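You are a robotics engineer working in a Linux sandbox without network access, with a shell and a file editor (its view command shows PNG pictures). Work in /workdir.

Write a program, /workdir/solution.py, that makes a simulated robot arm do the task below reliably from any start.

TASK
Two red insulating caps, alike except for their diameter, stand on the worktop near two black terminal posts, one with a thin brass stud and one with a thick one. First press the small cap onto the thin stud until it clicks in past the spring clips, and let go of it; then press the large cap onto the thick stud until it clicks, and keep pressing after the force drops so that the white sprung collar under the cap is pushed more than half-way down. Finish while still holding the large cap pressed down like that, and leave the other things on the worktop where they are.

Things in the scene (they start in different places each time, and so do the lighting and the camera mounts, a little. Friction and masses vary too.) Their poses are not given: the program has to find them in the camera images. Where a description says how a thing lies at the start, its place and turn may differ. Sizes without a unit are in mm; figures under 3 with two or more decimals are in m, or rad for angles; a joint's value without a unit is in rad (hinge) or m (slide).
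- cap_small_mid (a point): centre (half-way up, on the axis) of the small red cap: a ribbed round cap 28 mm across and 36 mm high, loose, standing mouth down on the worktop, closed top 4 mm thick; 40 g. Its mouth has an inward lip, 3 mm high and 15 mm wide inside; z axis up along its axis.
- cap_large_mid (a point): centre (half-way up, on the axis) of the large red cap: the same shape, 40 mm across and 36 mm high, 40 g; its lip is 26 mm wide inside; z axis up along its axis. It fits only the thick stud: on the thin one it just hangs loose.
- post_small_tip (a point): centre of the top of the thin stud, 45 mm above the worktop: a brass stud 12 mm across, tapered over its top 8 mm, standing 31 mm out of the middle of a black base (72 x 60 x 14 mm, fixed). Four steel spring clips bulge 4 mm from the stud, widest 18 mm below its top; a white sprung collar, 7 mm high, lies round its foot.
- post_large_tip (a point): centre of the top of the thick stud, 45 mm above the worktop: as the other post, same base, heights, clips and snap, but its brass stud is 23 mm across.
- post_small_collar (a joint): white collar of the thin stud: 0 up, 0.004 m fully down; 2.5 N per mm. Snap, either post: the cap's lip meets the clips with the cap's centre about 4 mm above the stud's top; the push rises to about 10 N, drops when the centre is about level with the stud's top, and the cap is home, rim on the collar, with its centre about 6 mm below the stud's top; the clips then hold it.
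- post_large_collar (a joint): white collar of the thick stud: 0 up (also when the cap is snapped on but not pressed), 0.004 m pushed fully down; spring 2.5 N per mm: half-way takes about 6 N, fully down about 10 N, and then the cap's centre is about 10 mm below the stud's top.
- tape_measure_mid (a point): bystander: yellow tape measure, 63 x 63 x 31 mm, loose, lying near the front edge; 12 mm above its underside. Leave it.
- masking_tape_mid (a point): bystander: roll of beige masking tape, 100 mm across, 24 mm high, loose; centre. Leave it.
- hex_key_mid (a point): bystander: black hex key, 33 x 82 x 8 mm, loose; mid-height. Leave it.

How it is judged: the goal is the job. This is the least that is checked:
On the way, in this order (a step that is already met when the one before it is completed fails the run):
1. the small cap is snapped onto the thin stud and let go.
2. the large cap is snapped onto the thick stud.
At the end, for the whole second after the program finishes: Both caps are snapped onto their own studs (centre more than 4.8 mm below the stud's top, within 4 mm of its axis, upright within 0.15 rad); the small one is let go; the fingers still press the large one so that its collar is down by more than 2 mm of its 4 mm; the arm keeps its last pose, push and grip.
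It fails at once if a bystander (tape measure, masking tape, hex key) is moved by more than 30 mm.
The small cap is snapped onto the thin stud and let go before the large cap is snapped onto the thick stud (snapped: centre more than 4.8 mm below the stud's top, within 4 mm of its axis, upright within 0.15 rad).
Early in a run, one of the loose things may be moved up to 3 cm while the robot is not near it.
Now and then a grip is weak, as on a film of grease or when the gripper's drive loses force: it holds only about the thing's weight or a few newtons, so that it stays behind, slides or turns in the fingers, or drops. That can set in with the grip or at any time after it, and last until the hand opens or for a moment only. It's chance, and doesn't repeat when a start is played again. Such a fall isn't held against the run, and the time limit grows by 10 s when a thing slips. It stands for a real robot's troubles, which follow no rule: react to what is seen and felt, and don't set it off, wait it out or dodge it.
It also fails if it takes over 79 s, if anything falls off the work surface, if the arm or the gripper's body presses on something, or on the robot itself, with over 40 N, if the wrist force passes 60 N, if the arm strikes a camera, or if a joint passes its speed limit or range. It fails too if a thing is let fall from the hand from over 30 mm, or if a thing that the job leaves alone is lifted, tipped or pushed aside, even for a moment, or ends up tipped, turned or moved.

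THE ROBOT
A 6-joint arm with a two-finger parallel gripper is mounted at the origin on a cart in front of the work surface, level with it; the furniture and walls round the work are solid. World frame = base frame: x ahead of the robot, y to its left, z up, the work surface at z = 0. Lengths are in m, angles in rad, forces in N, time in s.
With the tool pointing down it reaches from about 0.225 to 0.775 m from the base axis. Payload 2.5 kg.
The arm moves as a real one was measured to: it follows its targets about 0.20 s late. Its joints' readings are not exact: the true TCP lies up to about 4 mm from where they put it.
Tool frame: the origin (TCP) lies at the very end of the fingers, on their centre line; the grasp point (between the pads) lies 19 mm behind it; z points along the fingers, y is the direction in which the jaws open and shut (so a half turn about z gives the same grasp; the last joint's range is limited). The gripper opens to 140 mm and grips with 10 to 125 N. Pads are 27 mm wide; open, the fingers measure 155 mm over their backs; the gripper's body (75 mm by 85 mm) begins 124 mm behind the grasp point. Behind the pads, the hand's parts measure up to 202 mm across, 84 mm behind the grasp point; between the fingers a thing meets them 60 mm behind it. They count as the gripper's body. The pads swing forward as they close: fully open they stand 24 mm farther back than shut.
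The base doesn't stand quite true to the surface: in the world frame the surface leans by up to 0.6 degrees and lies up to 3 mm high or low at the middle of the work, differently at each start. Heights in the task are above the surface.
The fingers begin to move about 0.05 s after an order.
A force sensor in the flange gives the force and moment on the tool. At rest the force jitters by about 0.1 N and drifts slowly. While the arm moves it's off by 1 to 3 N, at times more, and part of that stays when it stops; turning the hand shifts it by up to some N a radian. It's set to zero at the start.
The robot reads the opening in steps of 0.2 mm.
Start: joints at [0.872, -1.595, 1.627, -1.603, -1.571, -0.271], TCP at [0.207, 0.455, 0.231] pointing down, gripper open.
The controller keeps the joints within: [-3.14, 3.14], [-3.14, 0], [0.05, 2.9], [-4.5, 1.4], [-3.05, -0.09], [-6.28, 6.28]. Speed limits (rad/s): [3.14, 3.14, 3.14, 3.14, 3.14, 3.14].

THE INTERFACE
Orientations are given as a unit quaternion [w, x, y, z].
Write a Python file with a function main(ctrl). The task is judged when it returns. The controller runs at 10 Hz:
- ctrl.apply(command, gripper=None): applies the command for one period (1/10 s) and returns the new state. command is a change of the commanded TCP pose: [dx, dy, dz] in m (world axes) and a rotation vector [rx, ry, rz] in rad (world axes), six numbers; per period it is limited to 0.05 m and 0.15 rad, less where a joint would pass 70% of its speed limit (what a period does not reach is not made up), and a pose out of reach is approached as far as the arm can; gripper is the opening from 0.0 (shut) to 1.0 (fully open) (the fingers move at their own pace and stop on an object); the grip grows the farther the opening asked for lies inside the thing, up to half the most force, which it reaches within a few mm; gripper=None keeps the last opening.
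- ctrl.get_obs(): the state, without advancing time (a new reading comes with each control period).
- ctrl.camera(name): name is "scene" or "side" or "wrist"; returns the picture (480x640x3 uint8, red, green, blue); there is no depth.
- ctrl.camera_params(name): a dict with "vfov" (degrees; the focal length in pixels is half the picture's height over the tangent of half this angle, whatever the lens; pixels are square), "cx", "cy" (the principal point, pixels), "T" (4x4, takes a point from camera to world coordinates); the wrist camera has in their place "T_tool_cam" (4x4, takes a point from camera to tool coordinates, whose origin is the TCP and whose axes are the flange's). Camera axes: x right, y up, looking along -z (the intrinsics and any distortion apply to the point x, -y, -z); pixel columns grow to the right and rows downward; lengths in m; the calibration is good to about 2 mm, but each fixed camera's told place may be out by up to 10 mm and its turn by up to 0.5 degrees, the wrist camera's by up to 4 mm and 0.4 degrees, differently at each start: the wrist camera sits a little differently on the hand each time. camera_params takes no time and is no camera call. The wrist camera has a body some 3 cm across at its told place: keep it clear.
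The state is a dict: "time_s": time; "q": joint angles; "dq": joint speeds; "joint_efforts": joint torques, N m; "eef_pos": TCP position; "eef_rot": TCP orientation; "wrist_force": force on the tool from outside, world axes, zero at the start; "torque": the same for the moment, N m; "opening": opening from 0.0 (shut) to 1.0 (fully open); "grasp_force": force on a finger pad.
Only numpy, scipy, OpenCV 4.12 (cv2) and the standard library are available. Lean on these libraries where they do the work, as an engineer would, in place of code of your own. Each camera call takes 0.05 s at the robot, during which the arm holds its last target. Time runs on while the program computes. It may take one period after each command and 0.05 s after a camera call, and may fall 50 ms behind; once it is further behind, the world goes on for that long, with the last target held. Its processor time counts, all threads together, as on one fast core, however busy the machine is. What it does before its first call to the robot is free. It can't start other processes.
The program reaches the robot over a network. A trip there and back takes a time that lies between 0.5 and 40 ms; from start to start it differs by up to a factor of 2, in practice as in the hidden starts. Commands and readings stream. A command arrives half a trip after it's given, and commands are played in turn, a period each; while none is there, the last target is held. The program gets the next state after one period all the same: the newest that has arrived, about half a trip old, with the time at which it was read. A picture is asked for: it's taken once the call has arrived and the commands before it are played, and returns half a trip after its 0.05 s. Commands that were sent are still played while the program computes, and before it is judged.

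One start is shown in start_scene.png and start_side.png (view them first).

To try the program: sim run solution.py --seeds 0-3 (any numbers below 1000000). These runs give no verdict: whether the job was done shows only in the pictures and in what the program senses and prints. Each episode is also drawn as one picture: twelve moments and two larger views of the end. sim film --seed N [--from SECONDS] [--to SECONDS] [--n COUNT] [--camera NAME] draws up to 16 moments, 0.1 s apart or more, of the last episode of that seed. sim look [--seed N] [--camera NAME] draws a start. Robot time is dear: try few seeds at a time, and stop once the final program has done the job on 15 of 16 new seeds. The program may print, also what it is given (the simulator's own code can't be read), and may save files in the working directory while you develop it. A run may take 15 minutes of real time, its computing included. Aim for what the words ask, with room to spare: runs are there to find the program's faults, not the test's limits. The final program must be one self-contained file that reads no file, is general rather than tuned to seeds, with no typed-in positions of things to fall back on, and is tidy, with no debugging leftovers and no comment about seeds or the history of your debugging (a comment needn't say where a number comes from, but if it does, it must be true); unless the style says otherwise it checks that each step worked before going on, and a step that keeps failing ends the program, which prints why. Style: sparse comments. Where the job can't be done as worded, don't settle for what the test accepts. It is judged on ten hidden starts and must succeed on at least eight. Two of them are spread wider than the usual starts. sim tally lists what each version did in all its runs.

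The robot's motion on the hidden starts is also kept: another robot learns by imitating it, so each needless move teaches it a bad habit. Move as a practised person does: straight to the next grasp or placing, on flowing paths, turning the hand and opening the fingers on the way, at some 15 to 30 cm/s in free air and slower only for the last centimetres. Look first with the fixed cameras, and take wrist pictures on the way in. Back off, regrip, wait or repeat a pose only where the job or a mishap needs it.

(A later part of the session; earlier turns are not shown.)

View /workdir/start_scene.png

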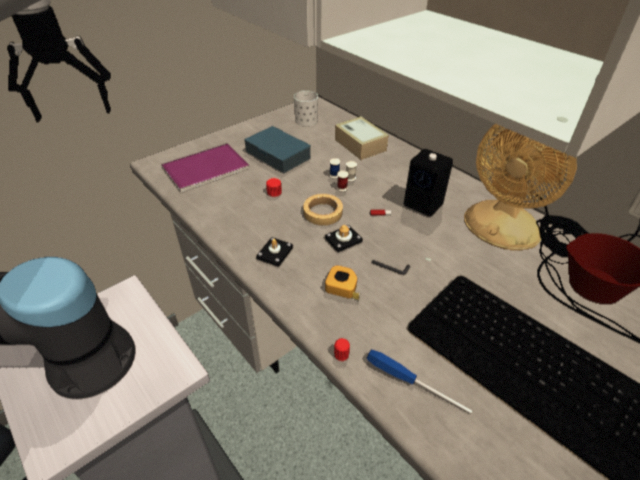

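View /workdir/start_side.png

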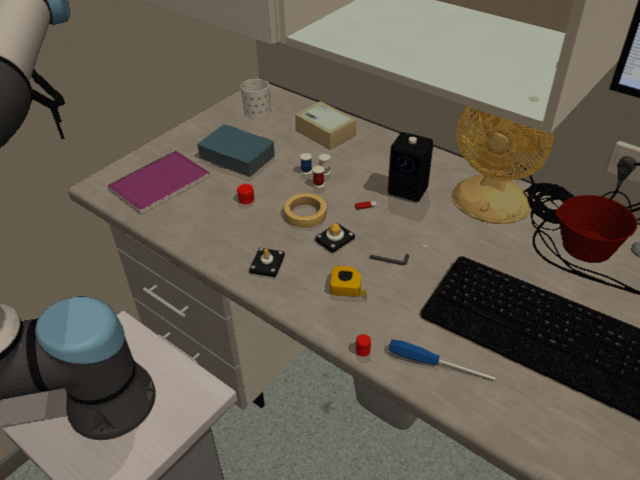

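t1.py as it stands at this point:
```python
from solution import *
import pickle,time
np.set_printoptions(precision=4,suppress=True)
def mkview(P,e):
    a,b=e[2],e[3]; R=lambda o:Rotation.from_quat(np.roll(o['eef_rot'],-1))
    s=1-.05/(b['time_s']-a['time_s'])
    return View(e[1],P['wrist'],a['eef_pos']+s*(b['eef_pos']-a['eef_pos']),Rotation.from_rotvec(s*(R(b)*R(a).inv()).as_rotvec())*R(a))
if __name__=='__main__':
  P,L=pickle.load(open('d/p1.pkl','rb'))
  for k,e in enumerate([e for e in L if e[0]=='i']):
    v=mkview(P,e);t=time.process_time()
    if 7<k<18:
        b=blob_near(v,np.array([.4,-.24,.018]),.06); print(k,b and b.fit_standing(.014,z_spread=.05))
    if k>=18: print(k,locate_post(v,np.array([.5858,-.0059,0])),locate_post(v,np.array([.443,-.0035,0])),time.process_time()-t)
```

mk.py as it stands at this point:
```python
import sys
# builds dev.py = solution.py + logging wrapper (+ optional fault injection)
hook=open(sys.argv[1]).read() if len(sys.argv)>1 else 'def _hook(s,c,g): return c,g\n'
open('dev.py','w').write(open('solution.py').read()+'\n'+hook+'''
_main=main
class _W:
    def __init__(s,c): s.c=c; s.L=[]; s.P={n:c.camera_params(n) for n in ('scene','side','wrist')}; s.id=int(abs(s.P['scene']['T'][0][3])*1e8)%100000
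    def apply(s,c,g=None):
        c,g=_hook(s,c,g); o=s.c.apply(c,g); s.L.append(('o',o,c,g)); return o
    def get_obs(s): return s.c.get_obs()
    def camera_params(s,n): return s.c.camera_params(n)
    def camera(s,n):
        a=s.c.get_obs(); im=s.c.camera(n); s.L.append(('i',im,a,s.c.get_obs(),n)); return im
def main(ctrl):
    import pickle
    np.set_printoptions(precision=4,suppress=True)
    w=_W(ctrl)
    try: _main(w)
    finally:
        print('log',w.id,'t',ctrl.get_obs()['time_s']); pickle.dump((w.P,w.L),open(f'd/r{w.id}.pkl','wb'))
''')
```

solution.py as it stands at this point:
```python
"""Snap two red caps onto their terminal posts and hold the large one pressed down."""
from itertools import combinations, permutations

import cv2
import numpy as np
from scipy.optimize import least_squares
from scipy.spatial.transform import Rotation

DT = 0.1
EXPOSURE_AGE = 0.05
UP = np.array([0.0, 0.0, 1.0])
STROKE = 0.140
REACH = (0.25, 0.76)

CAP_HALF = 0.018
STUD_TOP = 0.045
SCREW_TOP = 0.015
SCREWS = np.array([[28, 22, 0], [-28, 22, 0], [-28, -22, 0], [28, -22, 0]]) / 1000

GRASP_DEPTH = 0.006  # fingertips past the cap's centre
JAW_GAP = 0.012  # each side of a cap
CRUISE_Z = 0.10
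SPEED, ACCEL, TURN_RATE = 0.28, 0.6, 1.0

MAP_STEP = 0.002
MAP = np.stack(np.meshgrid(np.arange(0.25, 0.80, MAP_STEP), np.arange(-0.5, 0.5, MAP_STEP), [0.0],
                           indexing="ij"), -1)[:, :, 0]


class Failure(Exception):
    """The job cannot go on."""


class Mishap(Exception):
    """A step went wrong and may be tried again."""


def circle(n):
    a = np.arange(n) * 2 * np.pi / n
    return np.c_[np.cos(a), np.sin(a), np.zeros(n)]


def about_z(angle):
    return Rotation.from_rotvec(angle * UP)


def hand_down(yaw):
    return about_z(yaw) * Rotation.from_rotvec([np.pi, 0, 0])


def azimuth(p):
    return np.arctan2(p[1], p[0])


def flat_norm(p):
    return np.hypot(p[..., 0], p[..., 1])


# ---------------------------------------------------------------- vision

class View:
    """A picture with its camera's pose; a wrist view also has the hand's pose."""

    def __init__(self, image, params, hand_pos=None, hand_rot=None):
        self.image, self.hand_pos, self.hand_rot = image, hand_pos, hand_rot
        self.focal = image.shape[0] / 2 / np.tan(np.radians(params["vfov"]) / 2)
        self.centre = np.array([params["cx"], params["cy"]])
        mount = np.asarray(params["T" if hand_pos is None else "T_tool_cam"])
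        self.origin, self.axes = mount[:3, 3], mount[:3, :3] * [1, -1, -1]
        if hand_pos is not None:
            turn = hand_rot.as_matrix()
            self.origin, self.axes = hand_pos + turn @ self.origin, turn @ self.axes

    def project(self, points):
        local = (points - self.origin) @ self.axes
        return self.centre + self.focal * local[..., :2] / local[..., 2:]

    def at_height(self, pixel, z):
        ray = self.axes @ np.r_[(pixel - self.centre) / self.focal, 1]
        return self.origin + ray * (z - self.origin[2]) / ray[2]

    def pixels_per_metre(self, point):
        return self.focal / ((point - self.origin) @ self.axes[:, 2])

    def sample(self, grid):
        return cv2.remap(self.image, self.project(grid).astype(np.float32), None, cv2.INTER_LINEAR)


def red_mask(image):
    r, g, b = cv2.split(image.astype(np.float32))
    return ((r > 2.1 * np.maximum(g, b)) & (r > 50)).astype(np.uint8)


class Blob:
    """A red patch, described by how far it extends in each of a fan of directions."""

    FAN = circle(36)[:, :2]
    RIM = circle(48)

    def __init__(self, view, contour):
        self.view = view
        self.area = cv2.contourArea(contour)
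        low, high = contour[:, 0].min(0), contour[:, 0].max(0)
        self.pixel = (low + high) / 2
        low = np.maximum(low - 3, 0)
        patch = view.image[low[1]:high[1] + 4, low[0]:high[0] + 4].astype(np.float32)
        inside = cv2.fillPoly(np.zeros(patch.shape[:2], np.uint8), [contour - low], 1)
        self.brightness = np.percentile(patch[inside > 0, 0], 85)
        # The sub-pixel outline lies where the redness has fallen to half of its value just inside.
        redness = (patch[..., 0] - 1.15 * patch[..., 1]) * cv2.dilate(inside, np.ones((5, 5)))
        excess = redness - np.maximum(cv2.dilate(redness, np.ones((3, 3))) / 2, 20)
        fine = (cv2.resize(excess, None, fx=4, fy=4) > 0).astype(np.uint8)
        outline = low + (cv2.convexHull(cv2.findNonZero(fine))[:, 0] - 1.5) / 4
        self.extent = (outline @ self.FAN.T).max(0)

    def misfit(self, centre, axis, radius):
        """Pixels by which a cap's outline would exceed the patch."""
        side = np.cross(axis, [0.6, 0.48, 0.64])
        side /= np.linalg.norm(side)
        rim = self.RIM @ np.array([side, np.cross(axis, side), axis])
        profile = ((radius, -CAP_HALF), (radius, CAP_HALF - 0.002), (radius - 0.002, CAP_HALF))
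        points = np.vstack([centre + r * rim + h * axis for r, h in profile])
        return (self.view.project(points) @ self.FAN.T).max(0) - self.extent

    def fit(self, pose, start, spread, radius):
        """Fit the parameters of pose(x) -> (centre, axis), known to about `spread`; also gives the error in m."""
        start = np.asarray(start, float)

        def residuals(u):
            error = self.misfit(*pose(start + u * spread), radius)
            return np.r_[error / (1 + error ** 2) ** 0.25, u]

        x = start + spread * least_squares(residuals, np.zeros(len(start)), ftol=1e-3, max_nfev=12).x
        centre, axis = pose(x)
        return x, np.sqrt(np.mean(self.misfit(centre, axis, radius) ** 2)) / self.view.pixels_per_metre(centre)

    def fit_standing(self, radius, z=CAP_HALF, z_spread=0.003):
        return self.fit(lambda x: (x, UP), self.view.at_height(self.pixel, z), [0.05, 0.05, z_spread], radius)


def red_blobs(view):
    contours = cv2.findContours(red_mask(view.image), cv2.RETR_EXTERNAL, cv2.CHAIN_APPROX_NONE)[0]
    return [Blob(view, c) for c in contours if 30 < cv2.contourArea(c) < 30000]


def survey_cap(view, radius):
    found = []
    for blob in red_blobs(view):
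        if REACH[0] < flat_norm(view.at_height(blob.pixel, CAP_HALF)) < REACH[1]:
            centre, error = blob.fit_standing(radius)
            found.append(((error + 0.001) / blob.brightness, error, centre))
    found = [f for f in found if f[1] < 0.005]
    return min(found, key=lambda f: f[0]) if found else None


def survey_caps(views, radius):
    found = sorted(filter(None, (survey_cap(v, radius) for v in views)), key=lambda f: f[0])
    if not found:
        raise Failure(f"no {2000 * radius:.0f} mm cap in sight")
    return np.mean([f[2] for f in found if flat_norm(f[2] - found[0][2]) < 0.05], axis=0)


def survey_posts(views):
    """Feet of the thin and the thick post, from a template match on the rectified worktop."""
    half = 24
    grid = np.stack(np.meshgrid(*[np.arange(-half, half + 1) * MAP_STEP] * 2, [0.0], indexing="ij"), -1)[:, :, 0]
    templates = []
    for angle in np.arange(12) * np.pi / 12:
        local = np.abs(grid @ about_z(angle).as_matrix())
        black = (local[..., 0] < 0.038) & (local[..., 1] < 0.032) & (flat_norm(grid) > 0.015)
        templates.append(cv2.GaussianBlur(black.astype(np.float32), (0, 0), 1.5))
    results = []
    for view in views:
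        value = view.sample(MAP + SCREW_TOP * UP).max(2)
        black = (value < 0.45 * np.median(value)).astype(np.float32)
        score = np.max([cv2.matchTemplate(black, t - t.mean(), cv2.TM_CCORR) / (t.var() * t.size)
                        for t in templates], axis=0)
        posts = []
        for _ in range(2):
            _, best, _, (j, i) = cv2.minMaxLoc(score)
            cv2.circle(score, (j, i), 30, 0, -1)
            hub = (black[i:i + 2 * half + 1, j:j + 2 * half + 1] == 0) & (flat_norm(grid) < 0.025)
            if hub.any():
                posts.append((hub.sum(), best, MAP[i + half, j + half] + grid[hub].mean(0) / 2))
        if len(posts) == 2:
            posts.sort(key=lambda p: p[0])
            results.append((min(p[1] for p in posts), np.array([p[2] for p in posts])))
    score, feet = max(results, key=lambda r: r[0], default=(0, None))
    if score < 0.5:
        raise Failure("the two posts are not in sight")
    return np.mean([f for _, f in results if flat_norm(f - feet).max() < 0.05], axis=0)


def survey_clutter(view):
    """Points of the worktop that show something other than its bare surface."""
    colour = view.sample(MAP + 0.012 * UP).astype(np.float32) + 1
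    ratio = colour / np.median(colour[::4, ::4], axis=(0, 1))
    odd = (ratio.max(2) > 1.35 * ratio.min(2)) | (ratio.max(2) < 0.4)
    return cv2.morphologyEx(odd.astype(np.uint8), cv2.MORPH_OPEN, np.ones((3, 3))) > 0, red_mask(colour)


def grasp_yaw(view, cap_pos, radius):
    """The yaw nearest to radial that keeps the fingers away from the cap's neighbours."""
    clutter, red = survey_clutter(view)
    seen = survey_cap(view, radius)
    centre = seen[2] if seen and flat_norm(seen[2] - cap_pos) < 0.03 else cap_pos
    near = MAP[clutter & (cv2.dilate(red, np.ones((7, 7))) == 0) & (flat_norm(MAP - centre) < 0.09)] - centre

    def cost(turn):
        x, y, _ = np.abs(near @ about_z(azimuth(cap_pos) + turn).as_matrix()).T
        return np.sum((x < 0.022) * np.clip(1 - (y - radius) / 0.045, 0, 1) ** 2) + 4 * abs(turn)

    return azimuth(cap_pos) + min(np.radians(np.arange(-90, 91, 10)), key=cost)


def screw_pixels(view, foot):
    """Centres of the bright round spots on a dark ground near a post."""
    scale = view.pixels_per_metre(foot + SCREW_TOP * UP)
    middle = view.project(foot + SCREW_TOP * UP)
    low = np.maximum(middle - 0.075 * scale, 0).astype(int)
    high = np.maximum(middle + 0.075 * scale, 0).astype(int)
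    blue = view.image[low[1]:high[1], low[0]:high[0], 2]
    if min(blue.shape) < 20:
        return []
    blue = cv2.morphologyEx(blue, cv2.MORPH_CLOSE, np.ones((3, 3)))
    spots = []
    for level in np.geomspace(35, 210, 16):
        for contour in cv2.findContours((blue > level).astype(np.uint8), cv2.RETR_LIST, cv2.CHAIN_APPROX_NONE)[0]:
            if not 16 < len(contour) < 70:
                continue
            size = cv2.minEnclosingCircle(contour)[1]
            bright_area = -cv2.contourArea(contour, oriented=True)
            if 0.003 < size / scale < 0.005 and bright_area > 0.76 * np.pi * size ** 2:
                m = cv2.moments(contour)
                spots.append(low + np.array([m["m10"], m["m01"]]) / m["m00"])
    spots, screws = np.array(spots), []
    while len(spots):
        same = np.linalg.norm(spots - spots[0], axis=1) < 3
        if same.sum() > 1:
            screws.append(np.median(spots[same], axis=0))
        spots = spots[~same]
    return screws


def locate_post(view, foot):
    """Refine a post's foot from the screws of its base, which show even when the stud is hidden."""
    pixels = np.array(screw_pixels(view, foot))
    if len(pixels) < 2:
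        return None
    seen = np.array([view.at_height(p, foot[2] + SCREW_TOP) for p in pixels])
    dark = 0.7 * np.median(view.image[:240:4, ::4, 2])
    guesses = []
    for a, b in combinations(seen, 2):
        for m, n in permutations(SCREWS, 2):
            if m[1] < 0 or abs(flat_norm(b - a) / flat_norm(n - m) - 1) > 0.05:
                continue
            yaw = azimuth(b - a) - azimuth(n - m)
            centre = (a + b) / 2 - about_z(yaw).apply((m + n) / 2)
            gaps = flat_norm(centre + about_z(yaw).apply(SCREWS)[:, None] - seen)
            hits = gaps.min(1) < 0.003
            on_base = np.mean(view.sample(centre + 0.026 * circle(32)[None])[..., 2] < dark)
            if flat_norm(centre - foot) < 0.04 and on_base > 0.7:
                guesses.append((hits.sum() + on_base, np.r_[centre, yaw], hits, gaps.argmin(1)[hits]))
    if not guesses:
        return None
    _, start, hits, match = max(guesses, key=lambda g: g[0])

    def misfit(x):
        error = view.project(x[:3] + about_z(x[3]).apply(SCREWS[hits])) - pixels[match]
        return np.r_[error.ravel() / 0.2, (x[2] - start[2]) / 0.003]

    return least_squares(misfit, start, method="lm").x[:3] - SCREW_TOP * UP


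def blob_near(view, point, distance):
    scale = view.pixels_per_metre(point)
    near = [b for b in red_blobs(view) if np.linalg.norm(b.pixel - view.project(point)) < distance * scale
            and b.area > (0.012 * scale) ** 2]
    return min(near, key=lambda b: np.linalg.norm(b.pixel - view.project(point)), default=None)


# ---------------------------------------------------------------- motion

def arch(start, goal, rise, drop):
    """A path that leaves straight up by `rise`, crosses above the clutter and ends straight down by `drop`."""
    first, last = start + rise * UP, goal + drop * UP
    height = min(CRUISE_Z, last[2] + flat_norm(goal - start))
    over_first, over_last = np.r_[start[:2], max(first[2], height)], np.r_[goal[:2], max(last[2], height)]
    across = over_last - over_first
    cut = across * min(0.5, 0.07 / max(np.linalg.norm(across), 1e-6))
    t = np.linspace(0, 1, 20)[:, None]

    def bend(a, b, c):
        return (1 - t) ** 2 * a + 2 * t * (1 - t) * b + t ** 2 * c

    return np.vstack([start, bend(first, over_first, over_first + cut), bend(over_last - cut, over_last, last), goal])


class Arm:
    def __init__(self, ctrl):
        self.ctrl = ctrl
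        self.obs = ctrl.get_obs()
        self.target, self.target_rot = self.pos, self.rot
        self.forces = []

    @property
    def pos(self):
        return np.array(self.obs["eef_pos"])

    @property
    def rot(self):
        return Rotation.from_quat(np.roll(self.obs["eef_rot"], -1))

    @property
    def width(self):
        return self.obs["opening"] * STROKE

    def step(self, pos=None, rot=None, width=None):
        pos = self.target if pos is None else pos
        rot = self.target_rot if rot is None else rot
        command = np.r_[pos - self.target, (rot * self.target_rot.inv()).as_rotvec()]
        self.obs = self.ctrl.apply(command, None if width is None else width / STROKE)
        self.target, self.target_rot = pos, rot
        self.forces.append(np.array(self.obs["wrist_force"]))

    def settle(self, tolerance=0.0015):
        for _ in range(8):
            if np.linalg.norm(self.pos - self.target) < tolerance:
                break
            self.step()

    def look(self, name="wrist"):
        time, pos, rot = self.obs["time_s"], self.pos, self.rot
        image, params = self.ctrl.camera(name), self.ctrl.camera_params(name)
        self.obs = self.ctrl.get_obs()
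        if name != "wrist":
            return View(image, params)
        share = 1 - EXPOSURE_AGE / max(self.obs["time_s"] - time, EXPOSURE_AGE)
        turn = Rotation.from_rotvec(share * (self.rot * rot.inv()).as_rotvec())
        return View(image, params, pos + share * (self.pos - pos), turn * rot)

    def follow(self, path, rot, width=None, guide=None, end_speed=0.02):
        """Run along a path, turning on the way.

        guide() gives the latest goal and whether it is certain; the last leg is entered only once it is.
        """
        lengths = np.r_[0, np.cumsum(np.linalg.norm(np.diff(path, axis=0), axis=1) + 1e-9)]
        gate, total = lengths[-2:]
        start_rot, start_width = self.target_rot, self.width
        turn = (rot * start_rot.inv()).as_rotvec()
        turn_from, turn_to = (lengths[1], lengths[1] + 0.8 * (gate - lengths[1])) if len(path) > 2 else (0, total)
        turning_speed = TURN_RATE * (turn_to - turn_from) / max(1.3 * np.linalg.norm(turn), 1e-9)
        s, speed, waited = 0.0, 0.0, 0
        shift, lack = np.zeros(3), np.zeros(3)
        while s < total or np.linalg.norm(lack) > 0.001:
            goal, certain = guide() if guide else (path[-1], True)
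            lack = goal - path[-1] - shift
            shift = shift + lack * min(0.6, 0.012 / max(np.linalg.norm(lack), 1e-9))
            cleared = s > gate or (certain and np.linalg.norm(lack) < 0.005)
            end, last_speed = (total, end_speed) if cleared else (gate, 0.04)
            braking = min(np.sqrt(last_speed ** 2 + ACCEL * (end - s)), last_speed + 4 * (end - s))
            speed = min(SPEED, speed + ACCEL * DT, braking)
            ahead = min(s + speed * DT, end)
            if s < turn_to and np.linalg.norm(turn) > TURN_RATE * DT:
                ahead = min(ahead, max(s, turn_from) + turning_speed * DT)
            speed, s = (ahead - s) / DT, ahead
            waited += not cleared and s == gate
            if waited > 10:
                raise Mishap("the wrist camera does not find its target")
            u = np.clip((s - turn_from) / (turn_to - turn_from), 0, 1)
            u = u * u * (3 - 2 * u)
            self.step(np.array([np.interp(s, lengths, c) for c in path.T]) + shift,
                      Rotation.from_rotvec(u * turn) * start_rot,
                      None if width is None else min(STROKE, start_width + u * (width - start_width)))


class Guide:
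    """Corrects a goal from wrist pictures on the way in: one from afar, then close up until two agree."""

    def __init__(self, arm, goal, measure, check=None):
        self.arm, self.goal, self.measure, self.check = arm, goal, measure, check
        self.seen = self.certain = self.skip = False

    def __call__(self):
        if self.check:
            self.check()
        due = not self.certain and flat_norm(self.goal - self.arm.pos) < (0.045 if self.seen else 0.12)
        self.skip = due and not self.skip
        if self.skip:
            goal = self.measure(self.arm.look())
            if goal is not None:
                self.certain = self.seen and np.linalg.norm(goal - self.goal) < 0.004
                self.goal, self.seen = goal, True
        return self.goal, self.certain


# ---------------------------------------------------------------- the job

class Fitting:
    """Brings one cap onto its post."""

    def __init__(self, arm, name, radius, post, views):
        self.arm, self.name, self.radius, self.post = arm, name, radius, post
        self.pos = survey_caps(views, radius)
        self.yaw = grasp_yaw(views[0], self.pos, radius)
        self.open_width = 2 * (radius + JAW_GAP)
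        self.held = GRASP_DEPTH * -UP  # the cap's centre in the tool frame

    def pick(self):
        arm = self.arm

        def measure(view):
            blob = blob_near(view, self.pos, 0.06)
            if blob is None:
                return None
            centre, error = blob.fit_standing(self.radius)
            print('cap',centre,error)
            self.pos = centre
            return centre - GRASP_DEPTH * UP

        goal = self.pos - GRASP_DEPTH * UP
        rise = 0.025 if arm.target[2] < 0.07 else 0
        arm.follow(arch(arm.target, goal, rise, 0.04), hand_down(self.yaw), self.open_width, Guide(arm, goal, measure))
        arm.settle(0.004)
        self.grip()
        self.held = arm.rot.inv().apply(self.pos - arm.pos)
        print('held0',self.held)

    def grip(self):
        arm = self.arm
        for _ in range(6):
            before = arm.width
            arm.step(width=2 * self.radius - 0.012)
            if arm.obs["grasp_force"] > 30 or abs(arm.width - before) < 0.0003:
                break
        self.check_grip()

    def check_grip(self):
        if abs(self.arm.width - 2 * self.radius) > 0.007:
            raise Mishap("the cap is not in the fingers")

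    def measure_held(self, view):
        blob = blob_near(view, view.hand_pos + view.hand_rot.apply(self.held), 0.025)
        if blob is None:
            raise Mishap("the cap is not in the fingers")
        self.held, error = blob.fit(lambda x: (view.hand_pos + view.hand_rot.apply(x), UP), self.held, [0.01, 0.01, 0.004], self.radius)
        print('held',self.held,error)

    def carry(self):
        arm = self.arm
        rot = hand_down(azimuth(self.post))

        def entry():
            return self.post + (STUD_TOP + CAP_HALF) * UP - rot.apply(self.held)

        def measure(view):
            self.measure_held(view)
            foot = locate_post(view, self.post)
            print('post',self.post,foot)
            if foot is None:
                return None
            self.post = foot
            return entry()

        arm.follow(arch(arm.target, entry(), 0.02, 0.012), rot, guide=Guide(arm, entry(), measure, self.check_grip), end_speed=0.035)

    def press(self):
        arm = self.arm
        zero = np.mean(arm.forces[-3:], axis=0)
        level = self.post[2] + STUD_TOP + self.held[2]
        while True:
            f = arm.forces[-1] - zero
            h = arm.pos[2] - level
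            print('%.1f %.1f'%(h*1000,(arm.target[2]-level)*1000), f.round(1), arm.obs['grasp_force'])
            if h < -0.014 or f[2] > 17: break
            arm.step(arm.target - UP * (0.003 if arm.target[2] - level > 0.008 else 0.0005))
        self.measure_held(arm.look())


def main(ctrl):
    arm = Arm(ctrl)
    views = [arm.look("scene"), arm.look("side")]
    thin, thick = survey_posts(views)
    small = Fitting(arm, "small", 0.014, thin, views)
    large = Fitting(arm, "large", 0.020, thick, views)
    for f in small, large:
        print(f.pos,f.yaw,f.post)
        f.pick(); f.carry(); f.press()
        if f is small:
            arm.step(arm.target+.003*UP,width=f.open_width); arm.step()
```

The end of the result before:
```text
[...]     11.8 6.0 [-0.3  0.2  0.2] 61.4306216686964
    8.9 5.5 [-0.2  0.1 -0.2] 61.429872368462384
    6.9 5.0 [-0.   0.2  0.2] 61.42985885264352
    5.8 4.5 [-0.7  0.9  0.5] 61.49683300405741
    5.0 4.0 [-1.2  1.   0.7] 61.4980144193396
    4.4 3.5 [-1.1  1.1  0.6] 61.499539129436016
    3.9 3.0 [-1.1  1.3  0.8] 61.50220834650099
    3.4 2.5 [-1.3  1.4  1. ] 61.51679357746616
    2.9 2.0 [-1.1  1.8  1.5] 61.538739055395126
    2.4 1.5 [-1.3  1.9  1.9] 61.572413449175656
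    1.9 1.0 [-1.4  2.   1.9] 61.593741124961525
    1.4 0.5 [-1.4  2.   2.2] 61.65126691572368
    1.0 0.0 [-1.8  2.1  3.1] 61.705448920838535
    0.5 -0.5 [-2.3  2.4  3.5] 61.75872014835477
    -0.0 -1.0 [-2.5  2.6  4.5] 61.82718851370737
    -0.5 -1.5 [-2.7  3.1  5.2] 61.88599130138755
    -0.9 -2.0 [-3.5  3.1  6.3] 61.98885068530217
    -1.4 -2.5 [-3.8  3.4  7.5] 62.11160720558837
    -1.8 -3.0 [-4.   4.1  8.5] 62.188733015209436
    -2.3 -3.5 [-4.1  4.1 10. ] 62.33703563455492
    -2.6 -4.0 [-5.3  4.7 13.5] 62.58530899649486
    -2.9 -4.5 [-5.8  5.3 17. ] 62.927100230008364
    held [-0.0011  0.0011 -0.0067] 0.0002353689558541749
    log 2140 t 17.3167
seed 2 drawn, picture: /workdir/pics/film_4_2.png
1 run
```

```bash
cd /workdir; cat > show.py <<'E'
import sys,pickle,cv2,numpy as np
P,L=pickle.load(open(f'd/r{sys.argv[1]}.pkl','rb'))
E=[e for e in L if e[0]=='i' and e[4]=='wrist']
if len(sys.argv)>3: E=E[int(sys.argv[2]):int(sys.argv[3])]
ims=[cv2.putText(cv2.resize(e[1][130:370,230:470,::-1],None,fx=2,fy=2,interpolation=cv2.INTER_CUBIC) if len(sys.argv)<5 else cv2.resize(e[1][...,::-1],(480,360)),'%.1f'%e[3]['time_s'],(5,20),0,.7,(0,255,0),2) for e in E]
while len(ims)%4: ims.append(ims[0]*0)
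cv2.imwrite('m.png',np.vstack([np.hstack(ims[k:k+4]) for k in range(0,len(ims),4)]))
E
cat > tr.py <<'E'
import sys,pickle,numpy as np
np.set_printoptions(precision=1,suppress=True)
P,L=pickle.load(open(f'd/r{sys.argv[1]}.pkl','rb'))
for e in L:
    o=e[1] if e[0]=='o' else e[3]
    if float(sys.argv[2])<=o['time_s']<=float(sys.argv[3]): print(e[0],'%.2f'%o['time_s'],o['eef_pos']*1000,o['wrist_force'],'%.1f %.1f'%(o['opening']*140,o['grasp_force']))
E
python3 show.py 2140; python3 tr.py 2140 3.4 5.4; python3 tr.py 2140 12 13
```

View /workdir/m.png

View /workdir/pics/film_4_2.png

```text
i 3.42 [ 431.  -213.5   90.1] [-2.7 -2.  -0. ] 51.9 0.0
o 3.52 [ 433.7 -225.3   80.2] [-2.3 -0.9  1.1] 51.9 0.0
o 3.62 [ 435.7 -232.8   67.8] [-3.3 -2.   0.9] 51.9 0.0
o 3.72 [ 436.5 -236.8   52. ] [-3.2 -1.9  0.3] 51.9 0.0
o 3.82 [ 436.7 -238.3   36.6] [-3.2 -0.9  0.2] 51.9 0.0
o 3.92 [ 436.7 -238.8   24.1] [-3.2 -0.8 -0. ] 51.9 0.0
o 4.02 [ 436.6 -238.9   15.2] [-3.1 -1.1 -0.8] 51.9 0.0
o 4.12 [ 436.6 -238.9    9.5] [-3.2 -1.3  0.2] 51.9 0.0
o 4.22 [ 436.6 -238.9    6.6] [-3.  -0.8 -0. ] 51.9 0.0
o 4.32 [ 436.6 -238.9    5.4] [-3.  -0.8  0.3] 44.2 0.0
o 4.42 [ 436.8 -239.3    5.4] [-4.3  0.3 11.2] 25.3 61.3
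o 4.52 [ 436.8 -239.2    5.4] [-2.4 -1.4  1.6] 25.3 60.9
o 4.62 [ 436.4 -238.9    7.6] [-2.7 -1.2 -0.7] 25.3 61.0
o 4.72 [ 436.5 -238.8   14.7] [-2.5 -1.3 -0.9] 25.3 61.0
o 4.82 [ 436.9 -238.5   27.3] [-2.7 -0.7 -1.4] 25.3 61.0
o 4.92 [ 438.7 -236.1   45.1] [-3.6 -2.4 -1.4] 25.3 61.0
o 5.02 [ 443.6 -228.4   65.4] [-4.1 -2.2 -0.6] 25.3 61.0
o 5.12 [ 452.3 -213.8   82.6] [-3.5 -2.8  0. ] 25.3 61.0
o 5.22 [ 463.8 -193.9   92.7] [-3.  -2.  -0.7] 25.3 61.0
o 5.32 [ 476.6 -171.2   97.3] [-2.5 -1.2 -1. ] 25.3 61.0
o 12.03 [553.8 253.   11.3] [-1.  -1.3 -0.1] 64.1 0.0
o 12.12 [553.8 253.   10.2] [-0.9 -1.3 -0.2] 56.1 0.0
o 12.22 [554.2 253.1  10.3] [-0.9 -1.9  6.3] 37.6 62.1
o 12.32 [554.1 253.1  10.4] [-0.3 -1.3  0.9] 37.6 61.4
o 12.43 [553.7 253.   12.5] [-1.1 -0.9 -1.3] 37.6 61.4
o 12.53 [553.7 252.9  19.6] [-0.9 -1.7 -1.5] 37.6 61.4
o 12.62 [553.7 252.3  32.1] [-1.4 -1.3 -0.9] 37.6 61.4
o 12.72 [553.5 248.9  49.8] [ 0.1 -0.5 -0.3] 37.6 61.4
o 12.82 [552.4 238.7  69.6] [-0.9  1.   0.7] 37.6 61.5
o 12.93 [550.1 220.6  85.4] [-1.7  0.   0.6] 37.6 61.5
```

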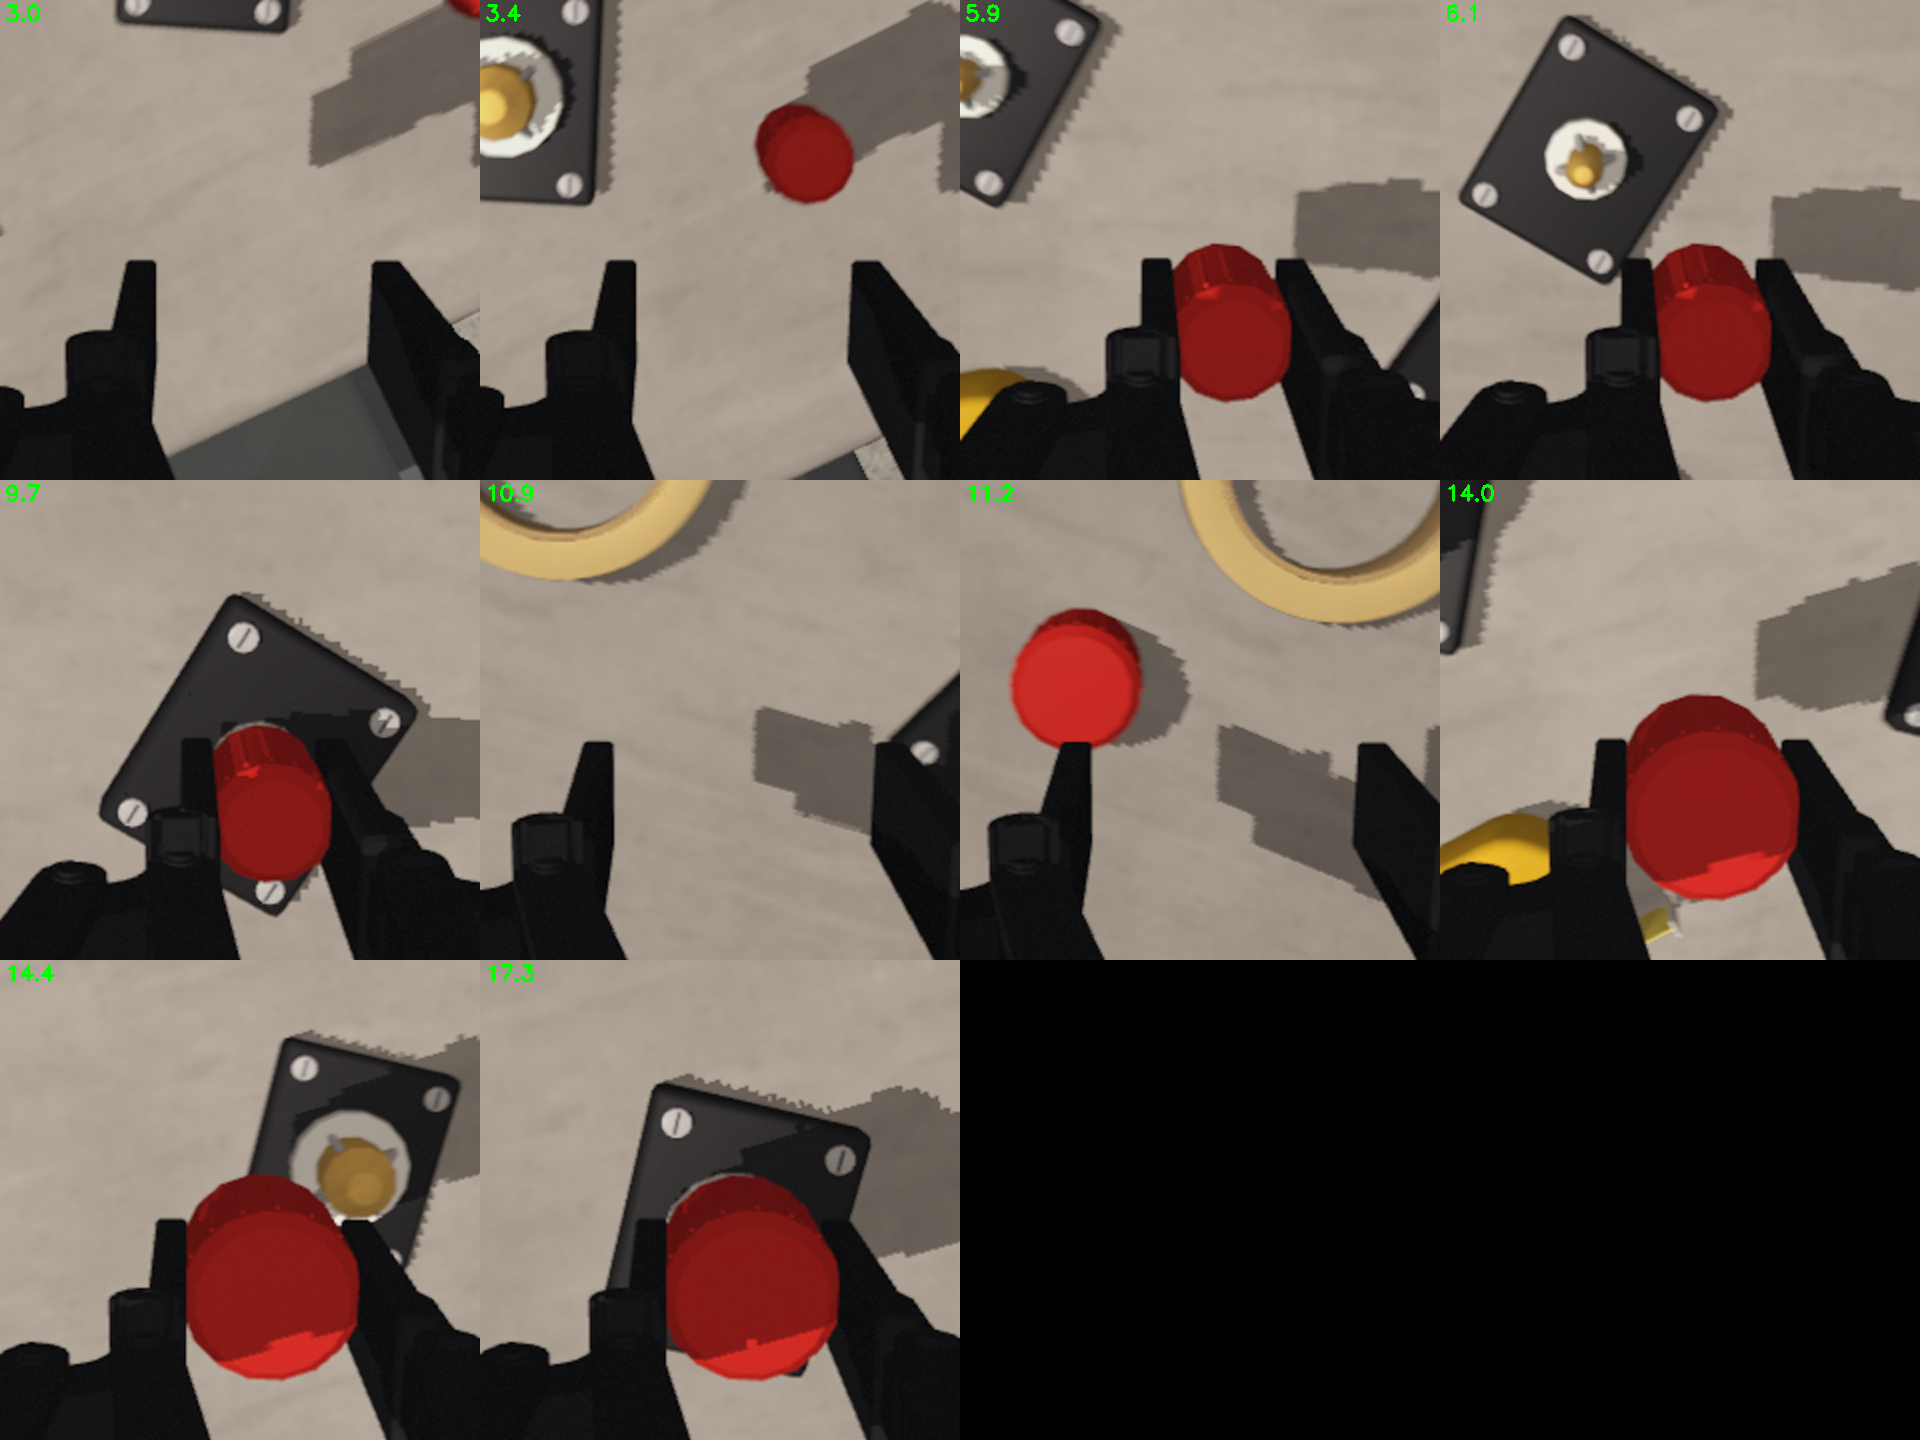

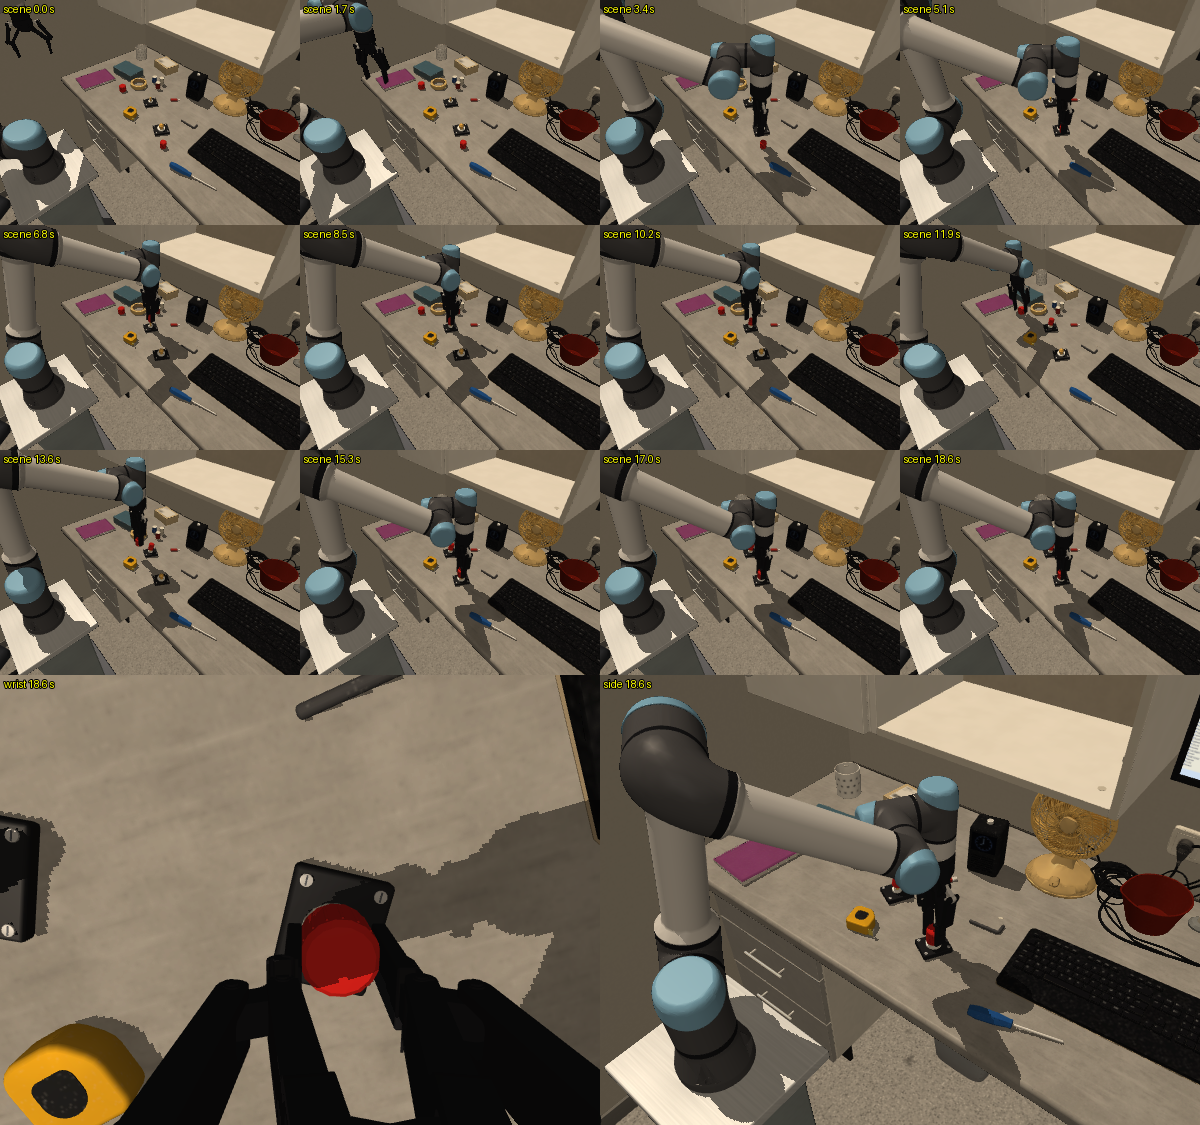

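```bash
cd /workdir; cat > t2.py <<'E'
from t1 import *
np.set_printoptions(precision=1,suppress=True,linewidth=250)
def rep(v,b,r,z):
    x,e=b.fit(lambda x:(x,UP),v.at_height(b.pixel,z),[.05,.05,1e-5],r); m=b.misfit(x,UP,r)/v.pixels_per_metre(x)*1000; print('%.2f'%m.mean(),m)
P,L=pickle.load(open('d/r2140.pkl','rb'))
E=[e for e in L if e[0]=='i' and e[4]=='wrist'];print([round(e[3]['time_s']-e[2]['time_s'],4) for e in E])
V=[mkview(P,e) for e in E]
for k in (0,1): rep(V[k],blob_near(V[k],np.array([.436,-.239,.018]),.05),.014,.0165)
for k in (5,6): rep(V[k],blob_near(V[k],np.array([.553,.253,.018]),.05),.02,.021)
for k,r in ((3,.014),(8,.02)): v=V[k];rep(v,blob_near(v,v.hand_pos,.05),r,v.hand_pos[2]+.011)
P,L=pickle.load(open('d/p1.pkl','rb'));V=[mkview(P,e) for e in L if e[0]=='i']
for k in (8,11,16,17): rep(V[k],blob_near(V[k],np.array([.4,-.239,.018]),.05),.014,.0195)
E
python3 t2.py; python3 tr.py 2140 5.5 6.4
```

```text
[0.0667, 0.0667, 0.0666, 0.0584, 0.0583, 0.0583, 0.0667, 0.0667, 0.0666, 0.0584]
0.39 [ 0.6  0.5  0.4  0.7  0.5  0.5  0.7  0.5 -0.2 -0.7 -0.   0.4  0.5  0.6  0.7  0.7  0.7  0.7  0.5  0.5  0.6  0.4  0.6  0.5  0.6  0.4 -0.2 -0.2  0.2  0.1  0.1  0.4  0.3  0.6  0.4  0.4]
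0.53 [0.5 0.7 0.6 0.8 0.6 0.6 0.4 0.2 0.4 0.6 0.7 0.8 0.8 0.4 0.3 0.4 0.6 0.6 0.5 0.6 0.5 0.5 0.7 0.5 0.7 0.7 0.5 0.7 0.7 0.5 0.6 0.1 0.3 0.4 0.5 0.4]
0.56 [ 0.7  0.7  0.9  0.9  0.5 -0.1  0.4  0.4  0.5  0.6  0.6  0.8  0.8  0.9  0.8  0.7  0.4  0.3  0.1  0.3  0.4  0.5  0.7  0.6  0.5  0.1  0.3  0.4  0.4  0.7  0.7  0.7  0.5  0.7  0.7  0.8]
0.45 [-0.4 -0.2  0.1  0.2  0.3  0.4  0.4  0.7  0.8  1.5  0.6  0.5  0.5  0.5  0.4  0.3  0.4  0.2  0.1  0.  -0.   0.   0.4  0.5  0.4  0.7  0.5  0.7  0.6  0.7  0.7  0.7  0.8  0.8  0.5  0.7]
0.59 [1.3 1.  0.6 0.4 0.2 0.4 0.6 0.4 0.5 0.3 0.3 0.5 0.2 0.3 0.4 0.5 0.9 1.7 1.6 0.8 0.4 0.2 0.4 0.5 0.5 0.7 0.5 0.7 0.7 0.5 0.7 0.7 0.6 0.2 0.2 0.8]
0.48 [1.2 0.6 0.2 0.4 0.4 0.7 0.3 0.4 0.3 0.4 0.2 0.3 0.4 0.4 0.5 0.3 0.4 0.6 1.2 0.5 0.4 0.6 0.6 0.6 0.4 0.7 0.3 0.5 0.4 0.4 0.7 0.6 0.4 0.2 0.2 0.6]
0.40 [ 0.5  0.3  0.5  0.5  0.4  0.5  0.4  0.5  0.3  0.3  0.5  0.2 -0.2 -0.1  0.3  0.3  0.6  1.2  1.2  0.7  0.5  0.6  0.5  0.3  0.6  0.4  0.4  0.7  0.4 -0.1  0.   0.1  0.3  0.4  0.2  0.2]
0.21 [-0.   0.1  0.1  0.4  0.3  0.3  0.5  0.2  0.3  0.5  0.2  0.3  0.3  0.3  0.2  0.1 -0.1 -0.  -0.3  0.   0.3  0.1  0.2  0.6  0.4  0.4  0.3  0.2  0.4  0.4  0.4  0.5  0.2  0.1 -0.5 -0.2]
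0.24 [ 0.1  0.3  0.2  0.3  0.3  0.1  0.4  0.2  0.2  0.4  0.1  0.3  0.3  0.2  0.4  0.1  0.   0.1 -0.1  0.1  0.4  0.3  0.3  0.6  0.3  0.4  0.4  0.3  0.5  0.4  0.3  0.5  0.2  0.1 -0.3  0.1]
0.43 [1.1 0.6 0.2 0.2 0.4 0.3 0.5 0.3 0.3 0.6 0.2 0.3 0.3 0.2 0.4 0.3 0.6 1.2 1.3 0.6 0.3 0.2 0.3 0.5 0.3 0.4 0.4 0.4 0.5 0.3 0.4 0.5 0.2 0.2 0.2 0.6]
o 5.52 [ 503.7 -123.6   99.7] [-3.6 -1.6  0.2] 25.3 61.0
o 5.62 [517.5 -99.3 100. ] [-2.5 -1.5  0.1] 25.3 61.0
o 5.72 [531.3 -75.2 100.1] [-1.5 -1.8  0.1] 25.3 61.0
o 5.82 [544.8 -51.5 100.1] [-1.7 -1.3 -0.8] 25.3 61.0
i 5.88 [553.2 -36.7 100. ] [-0.9 -1.6 -0.3] 25.3 61.0
o 5.98 [562.4 -19.8  99.6] [-2.  -1.2 -0.4] 25.3 61.0
o 6.08 [571.1  -6.8  98.6] [-2.6 -1.6  0. ] 25.3 61.0
i 6.14 [576.4   0.7  97.3] [-1.9 -1.2 -0.2] 25.3 61.0
o 6.24 [583.4  11.1  94.4] [-2.  -1.5  0.1] 25.3 61.0
o 6.34 [588.7  18.9  88.9] [-1.9 -0.5  0.2] 25.3 61.0
```

```bash
cd /workdir; python3 - <<'E'
s=open('solution.py').read()
s=s.replace("EXPOSURE_AGE = 0.05\n","EXPOSURE_AGE = 0.055\n")
s=s.replace('''        profile = ((radius, -CAP''','''        radius -= FACET_INSET
        profile = ((radius, -CAP''')
s=s.replace("CAP_HALF = 0.018\n","CAP_HALF = 0.018\nFACET_INSET = 0.00045  # a ribbed cap's outline lies inside its nominal radius\n")
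s=s.replace("def __init__(self, arm, goal, measure, check=None):\n        self.arm, self.goal, self.measure, self.check = arm, goal, measure, check","def __init__(self, arm, goal, measure, close, check=None):\n        self.arm, self.goal, self.measure, self.close, self.check = arm, goal, measure, close, check")
s=s.replace("(0.045 if self.seen","(self.close if self.seen").replace("Guide(arm, goal, measure)","Guide(arm, goal, measure, 0.04)").replace("measure, self.check_grip","measure, 0.02, self.check_grip")
s=s.replace("        print('held0',self.held)\n","        self.grasp_z = arm.pos[2]\n")
s=s.replace("self.held, [0.01, 0.01, 0.004]","[0, 0, self.grasp_z - self.post[2] - CAP_HALF], [0.01, 0.01, 0.001]")
s=s.replace("print('held',self.held,error)","print('held',self.held,error,self.grasp_z - self.post[2] - CAP_HALF, blob.fit(lambda x: (view.hand_pos + view.hand_rot.apply(x[:3]), view.hand_rot.apply([np.sin(x[3]),0,-np.cos(x[3])])), [*self.held,0],[.01,.01,.02,.5],self.radius))")
s=s.replace("            self.measure_held(view)\n","").replace("            self.post = foot\n","            self.post = foot\n            self.measure_held(view)\n")
s=s.replace("if h < -0.014 or f[2] > 17: break","if h < -0.014 or f[2] > (32 if h>-.005 else 17): break")
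s=s.replace("arm.step(arm.target - UP * (0.003","arm.step(arm.target + np.r_[f[:2],0]*3e-5 - UP * (0.003")
open('solution.py','w').write(s)
E
python3 mk.py; sim run dev.py --seeds 3
```

```text
seed 3: ran (18.97 s, 0.26 s of it while the program computed)
  peaks (forces smoothed over 0.04 s; joint_speed as a share of its limit): {'wrist_N': 27.95, 'joint_speed': 0.19}
  printed:
    [0.503  0.1983 0.0168] 0.37553634808589725 [ 0.5154 -0.0698  0.    ]
    cap [0.5052 0.207  0.0189] 0.0002444481740724982
    cap [0.5068 0.206  0.0211] 0.0001863964152209497
    post [ 0.5154 -0.0698  0.    ] [ 0.5222 -0.0635 -0.0005]
    held [-0.0009  0.0001 -0.0026] 0.0006600932572747813 -0.0014477593589501576 (array([-0.0047,  0.001 ,  0.0073, -0.1224]), np.float64(0.0005219174776636909))
    post [ 0.5222 -0.0635 -0.0005] [ 0.5223 -0.063  -0.0001]
    held [-0.0006  0.0001 -0.0029] 0.0005816645607540924 -0.0018719901524534878 (array([-0.0036,  0.0009,  0.0051, -0.0911]), np.float64(0.0004745197932526963))
    25.9 18.0 [-0.3 -0.1 -0.1] 61.06326595880091
    21.2 15.0 [0.1 0.4 0.3] 61.063236370682716
    17.9 12.0 [-0.2  0.4  0.5] 61.06395021546632
    14.8 9.0 [-0.1  0.6  0.2] 61.06346166227013
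    11.8 6.0 [-0.   0.1  0.3] 61.06463353615254
    8.8 5.5 [-0.3  0.3  0.8] 61.064774044789374
    6.9 5.0 [0.1 0.1 0.2] 61.06490680016577
    5.7 4.5 [-0.   0.7  0.2] 61.065656379796565
    5.0 4.0 [-0.5  0.3  0.7] 61.09761843457818
    4.5 3.5 [-0.8 -0.1  1.4] 61.17058241274208
    4.0 3.0 [-1.4 -0.4  2.6] 61.27641606610268
    3.6 2.5 [-1.3 -0.3  3.7] 61.37920489534736
    3.2 2.0 [-1.5 -0.2  5.1] 61.48169261869043
    2.8 1.5 [-1.9 -0.   6.7] 61.58031564205885
    2.4 1.0 [-1.5  0.4  7.7] 61.67942348867655
    1.9 0.5 [-1.8  0.3  8.9] 61.76865869667381
    1.6 -0.0 [-2.7  0.3 11.1] 61.95496979635209
    1.2 -0.5 [-2.8  0.6 14.1] 62.22687472589314
    0.9 -1.0 [-3.2  0.3 14.9] 62.36775331199169
    0.5 -1.5 [-2.6  0.2 13.8] 62.29195873718709
    -0.8 -2.0 [ 0.7 -1.9  0.5] 61.131575047038496
    -1.4 -2.5 [ 0.6 -1.7  0.6] 61.13178919069469
    -1.9 -3.0 [ 1.  -1.3  0.4] 61.12499741837382
    -2.4 -3.5 [ 1.  -1.2  0.2] 61.1189711233601
    -3.1 -4.0 [ 2.5 -1.2 -8.9] 61.28611996304244
    -4.0 -4.5 [ 1.7 -0.9 -5.8] 61.882667555473745
    -4.4 -5.0 [ 0.6 -0.4 -2.7] 62.125149965286255
    -4.7 -5.5 [ 0.4 -0.3 -0.5] 62.28744245599955
    -5.1 -6.0 [-0.1  0.1  0.3] 62.396132815629244
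    -5.6 -6.5 [-0.4  0.1  0.7] 62.439231290481985
    -6.0 -7.0 [-0.5  0.5  1.6] 62.56360917817801
    -6.4 -7.5 [-0.5  0.4  2.5] 62.6575017767027
    -6.9 -8.0 [-0.8  0.4  3.8] 62.74875756818801
    -7.3 -8.5 [-1.   0.5  4.6] 62.850364185869694
    -7.7 -9.0 [-1.3  1.   5.3] 62.93619087897241
    -8.2 -9.5 [-1.5  0.8  6.7] 63.02922220900655
    -8.6 -10.0 [-1.9  0.9  8.1] 63.128189435228705
    -9.0 -10.5 [-1.8  1.1  8.9] 63.220707569271326
    -9.5 -11.0 [-1.9  1.3  9.6] 63.31384738907218
    -9.8 -11.5 [-2.7  1.3 13.1] 63.632518853992224
    -10.1 -12.0 [-4.   1.7 17.8] 64.03548376634717
    held [-0.0007  0.0001 -0.003 ] 0.0005989855126018856 -0.0018719901524534878 (array([-0.0042,  0.001 ,  0.0062, -0.104 ]), np.float64(0.0004746972138420593))
    [ 0.4237 -0.1827  0.0162] -0.40711847721883254 [0.5245 0.0892 0.    ]
    cap [ 0.4234 -0.1858  0.0057] 0.006495061511875786
    cap [ 0.4281 -0.1792  0.0189] 0.00021583589447230758
    cap [ 0.4275 -0.1801  0.019 ] 0.0001553603102348873
    post [0.5245 0.0892 0.    ] [0.5336 0.0998 0.0021]
    held [ 0.0003 -0.0003 -0.0047] 0.0003596226605643091 -0.005929379514367717 (array([-0.0009,  0.    , -0.0015, -0.0324]), np.float64(0.00028441139921193124))
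    post [0.5336 0.0998 0.0021] [0.534  0.1017 0.0023]
    held [ 0.0004 -0.0003 -0.0049] 0.0003757655536542074 -0.006148052984026077 (array([-0.0009,  0.    , -0.0015, -0.0355]), np.float64(0.0002936373221066401))
    29.7 18.0 [-0.2 -0.4  0. ] 61.43768474270473
    23.7 15.0 [-0.4 -0.6  0.4] 61.43808362110576
    18.9 12.0 [ 0.  -0.2  0.1] 61.43989292890183
    15.2 9.0 [-0.2 -0.2  0.4] 61.44122638121189
    11.9 6.0 [-0.4  0.1  0.2] 61.440934566780925
    8.9 5.5 [-0.2 -0.4  0.3] 61.44163623052009
    6.9 5.0 [ 0.1 -0.1 -0.1] 61.442560174909886
    5.9 4.5 [ 0.7 -0.4  0.7] 61.487137100921245
    5.2 4.0 [ 0.8 -0.2  1.4] 61.547673575696535
    4.7 3.5 [ 0.5 -0.2  2.9] 61.62651165293937
    4.3 3.0 [-0.  -0.2  3.8] 61.72479538668995
    3.8 2.5 [-0.1 -0.5  5.2] 61.828617889477755
    3.4 2.0 [-0.3 -0.3  6.3] 61.929649248413625
    3.0 1.5 [-0.6 -0.5  7.2] 62.03317882387637
    2.6 1.0 [-0.6 -0.2  8.7] 62.1420797972678
    2.2 0.5 [-1.4 -0.2 11.8] 62.392746644727595
    2.0 -0.0 [-1.9 -0.2 15.4] 62.72365198703483
    1.7 -0.5 [-2.  -0.4 18.6] 62.97231408461812
    1.2 -1.0 [-0.5 -0.5 14.2] 62.656392281205626
    -0.2 -1.5 [ 2.2 -0.  -0.2] 61.4496877032434
    -0.9 -2.0 [ 2.2 -0.3  0.6] 61.50399468373507
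    -1.3 -2.5 [ 2.  -0.3  1.3] 61.5548752425093
    -1.8 -3.0 [ 1.9 -0.1  1.5] 61.57753214920376
    -2.9 -3.5 [  4.4   0.3 -10. ] 62.37544280743027
    -3.4 -4.0 [ 1.3 -0.2 -4.9] 62.797892532136856
    -3.8 -4.5 [ 1.  -0.3 -2.1] 63.00919221312107
    -4.1 -5.0 [ 0.7 -0.1 -0.3] 63.114290505512116
    -4.6 -5.5 [-0.2 -0.5  0.4] 63.200454695209984
    -5.0 -6.0 [-0.3 -0.5  1.1] 63.23665886088456
    -5.4 -6.5 [-0.5  0.   2.2] 63.38036819367467
    -5.9 -7.0 [-0.9 -0.3  3.3] 63.46779957159015
    -6.3 -7.5 [-1.2 -0.2  4.1] 63.552909041172825
    -6.8 -8.0 [-1.2  0.2  5.2] 63.63830236019567
    -7.2 -8.5 [-1.5  0.1  6.6] 63.7217105950549
    -7.6 -9.0 [-1.3  0.2  7.5] 63.80884057325602
    -8.0 -9.5 [-1.5  0.1  8.5] 63.8971278052486
    -8.4 -10.0 [-1.7  0.4  9.5] 63.986838051932864
    -8.9 -10.5 [-2.3  0.3 10.7] 64.07525031867408
    -9.2 -11.0 [-3.4  0.1 15.4] 64.47051307030051
    -9.4 -11.5 [-4.6  0.2 20. ] 64.8049693408393
    held [ 0.0004 -0.0004 -0.0052] 0.0003909811453205324 -0.006148052984026077 (array([-0.0009, -0.0001, -0.0018, -0.0353]), np.float64(0.00031650885718217367))
    log 88690 t 17.675
seed 3 drawn, picture: /workdir/pics/film_5_3.png
1 run
```

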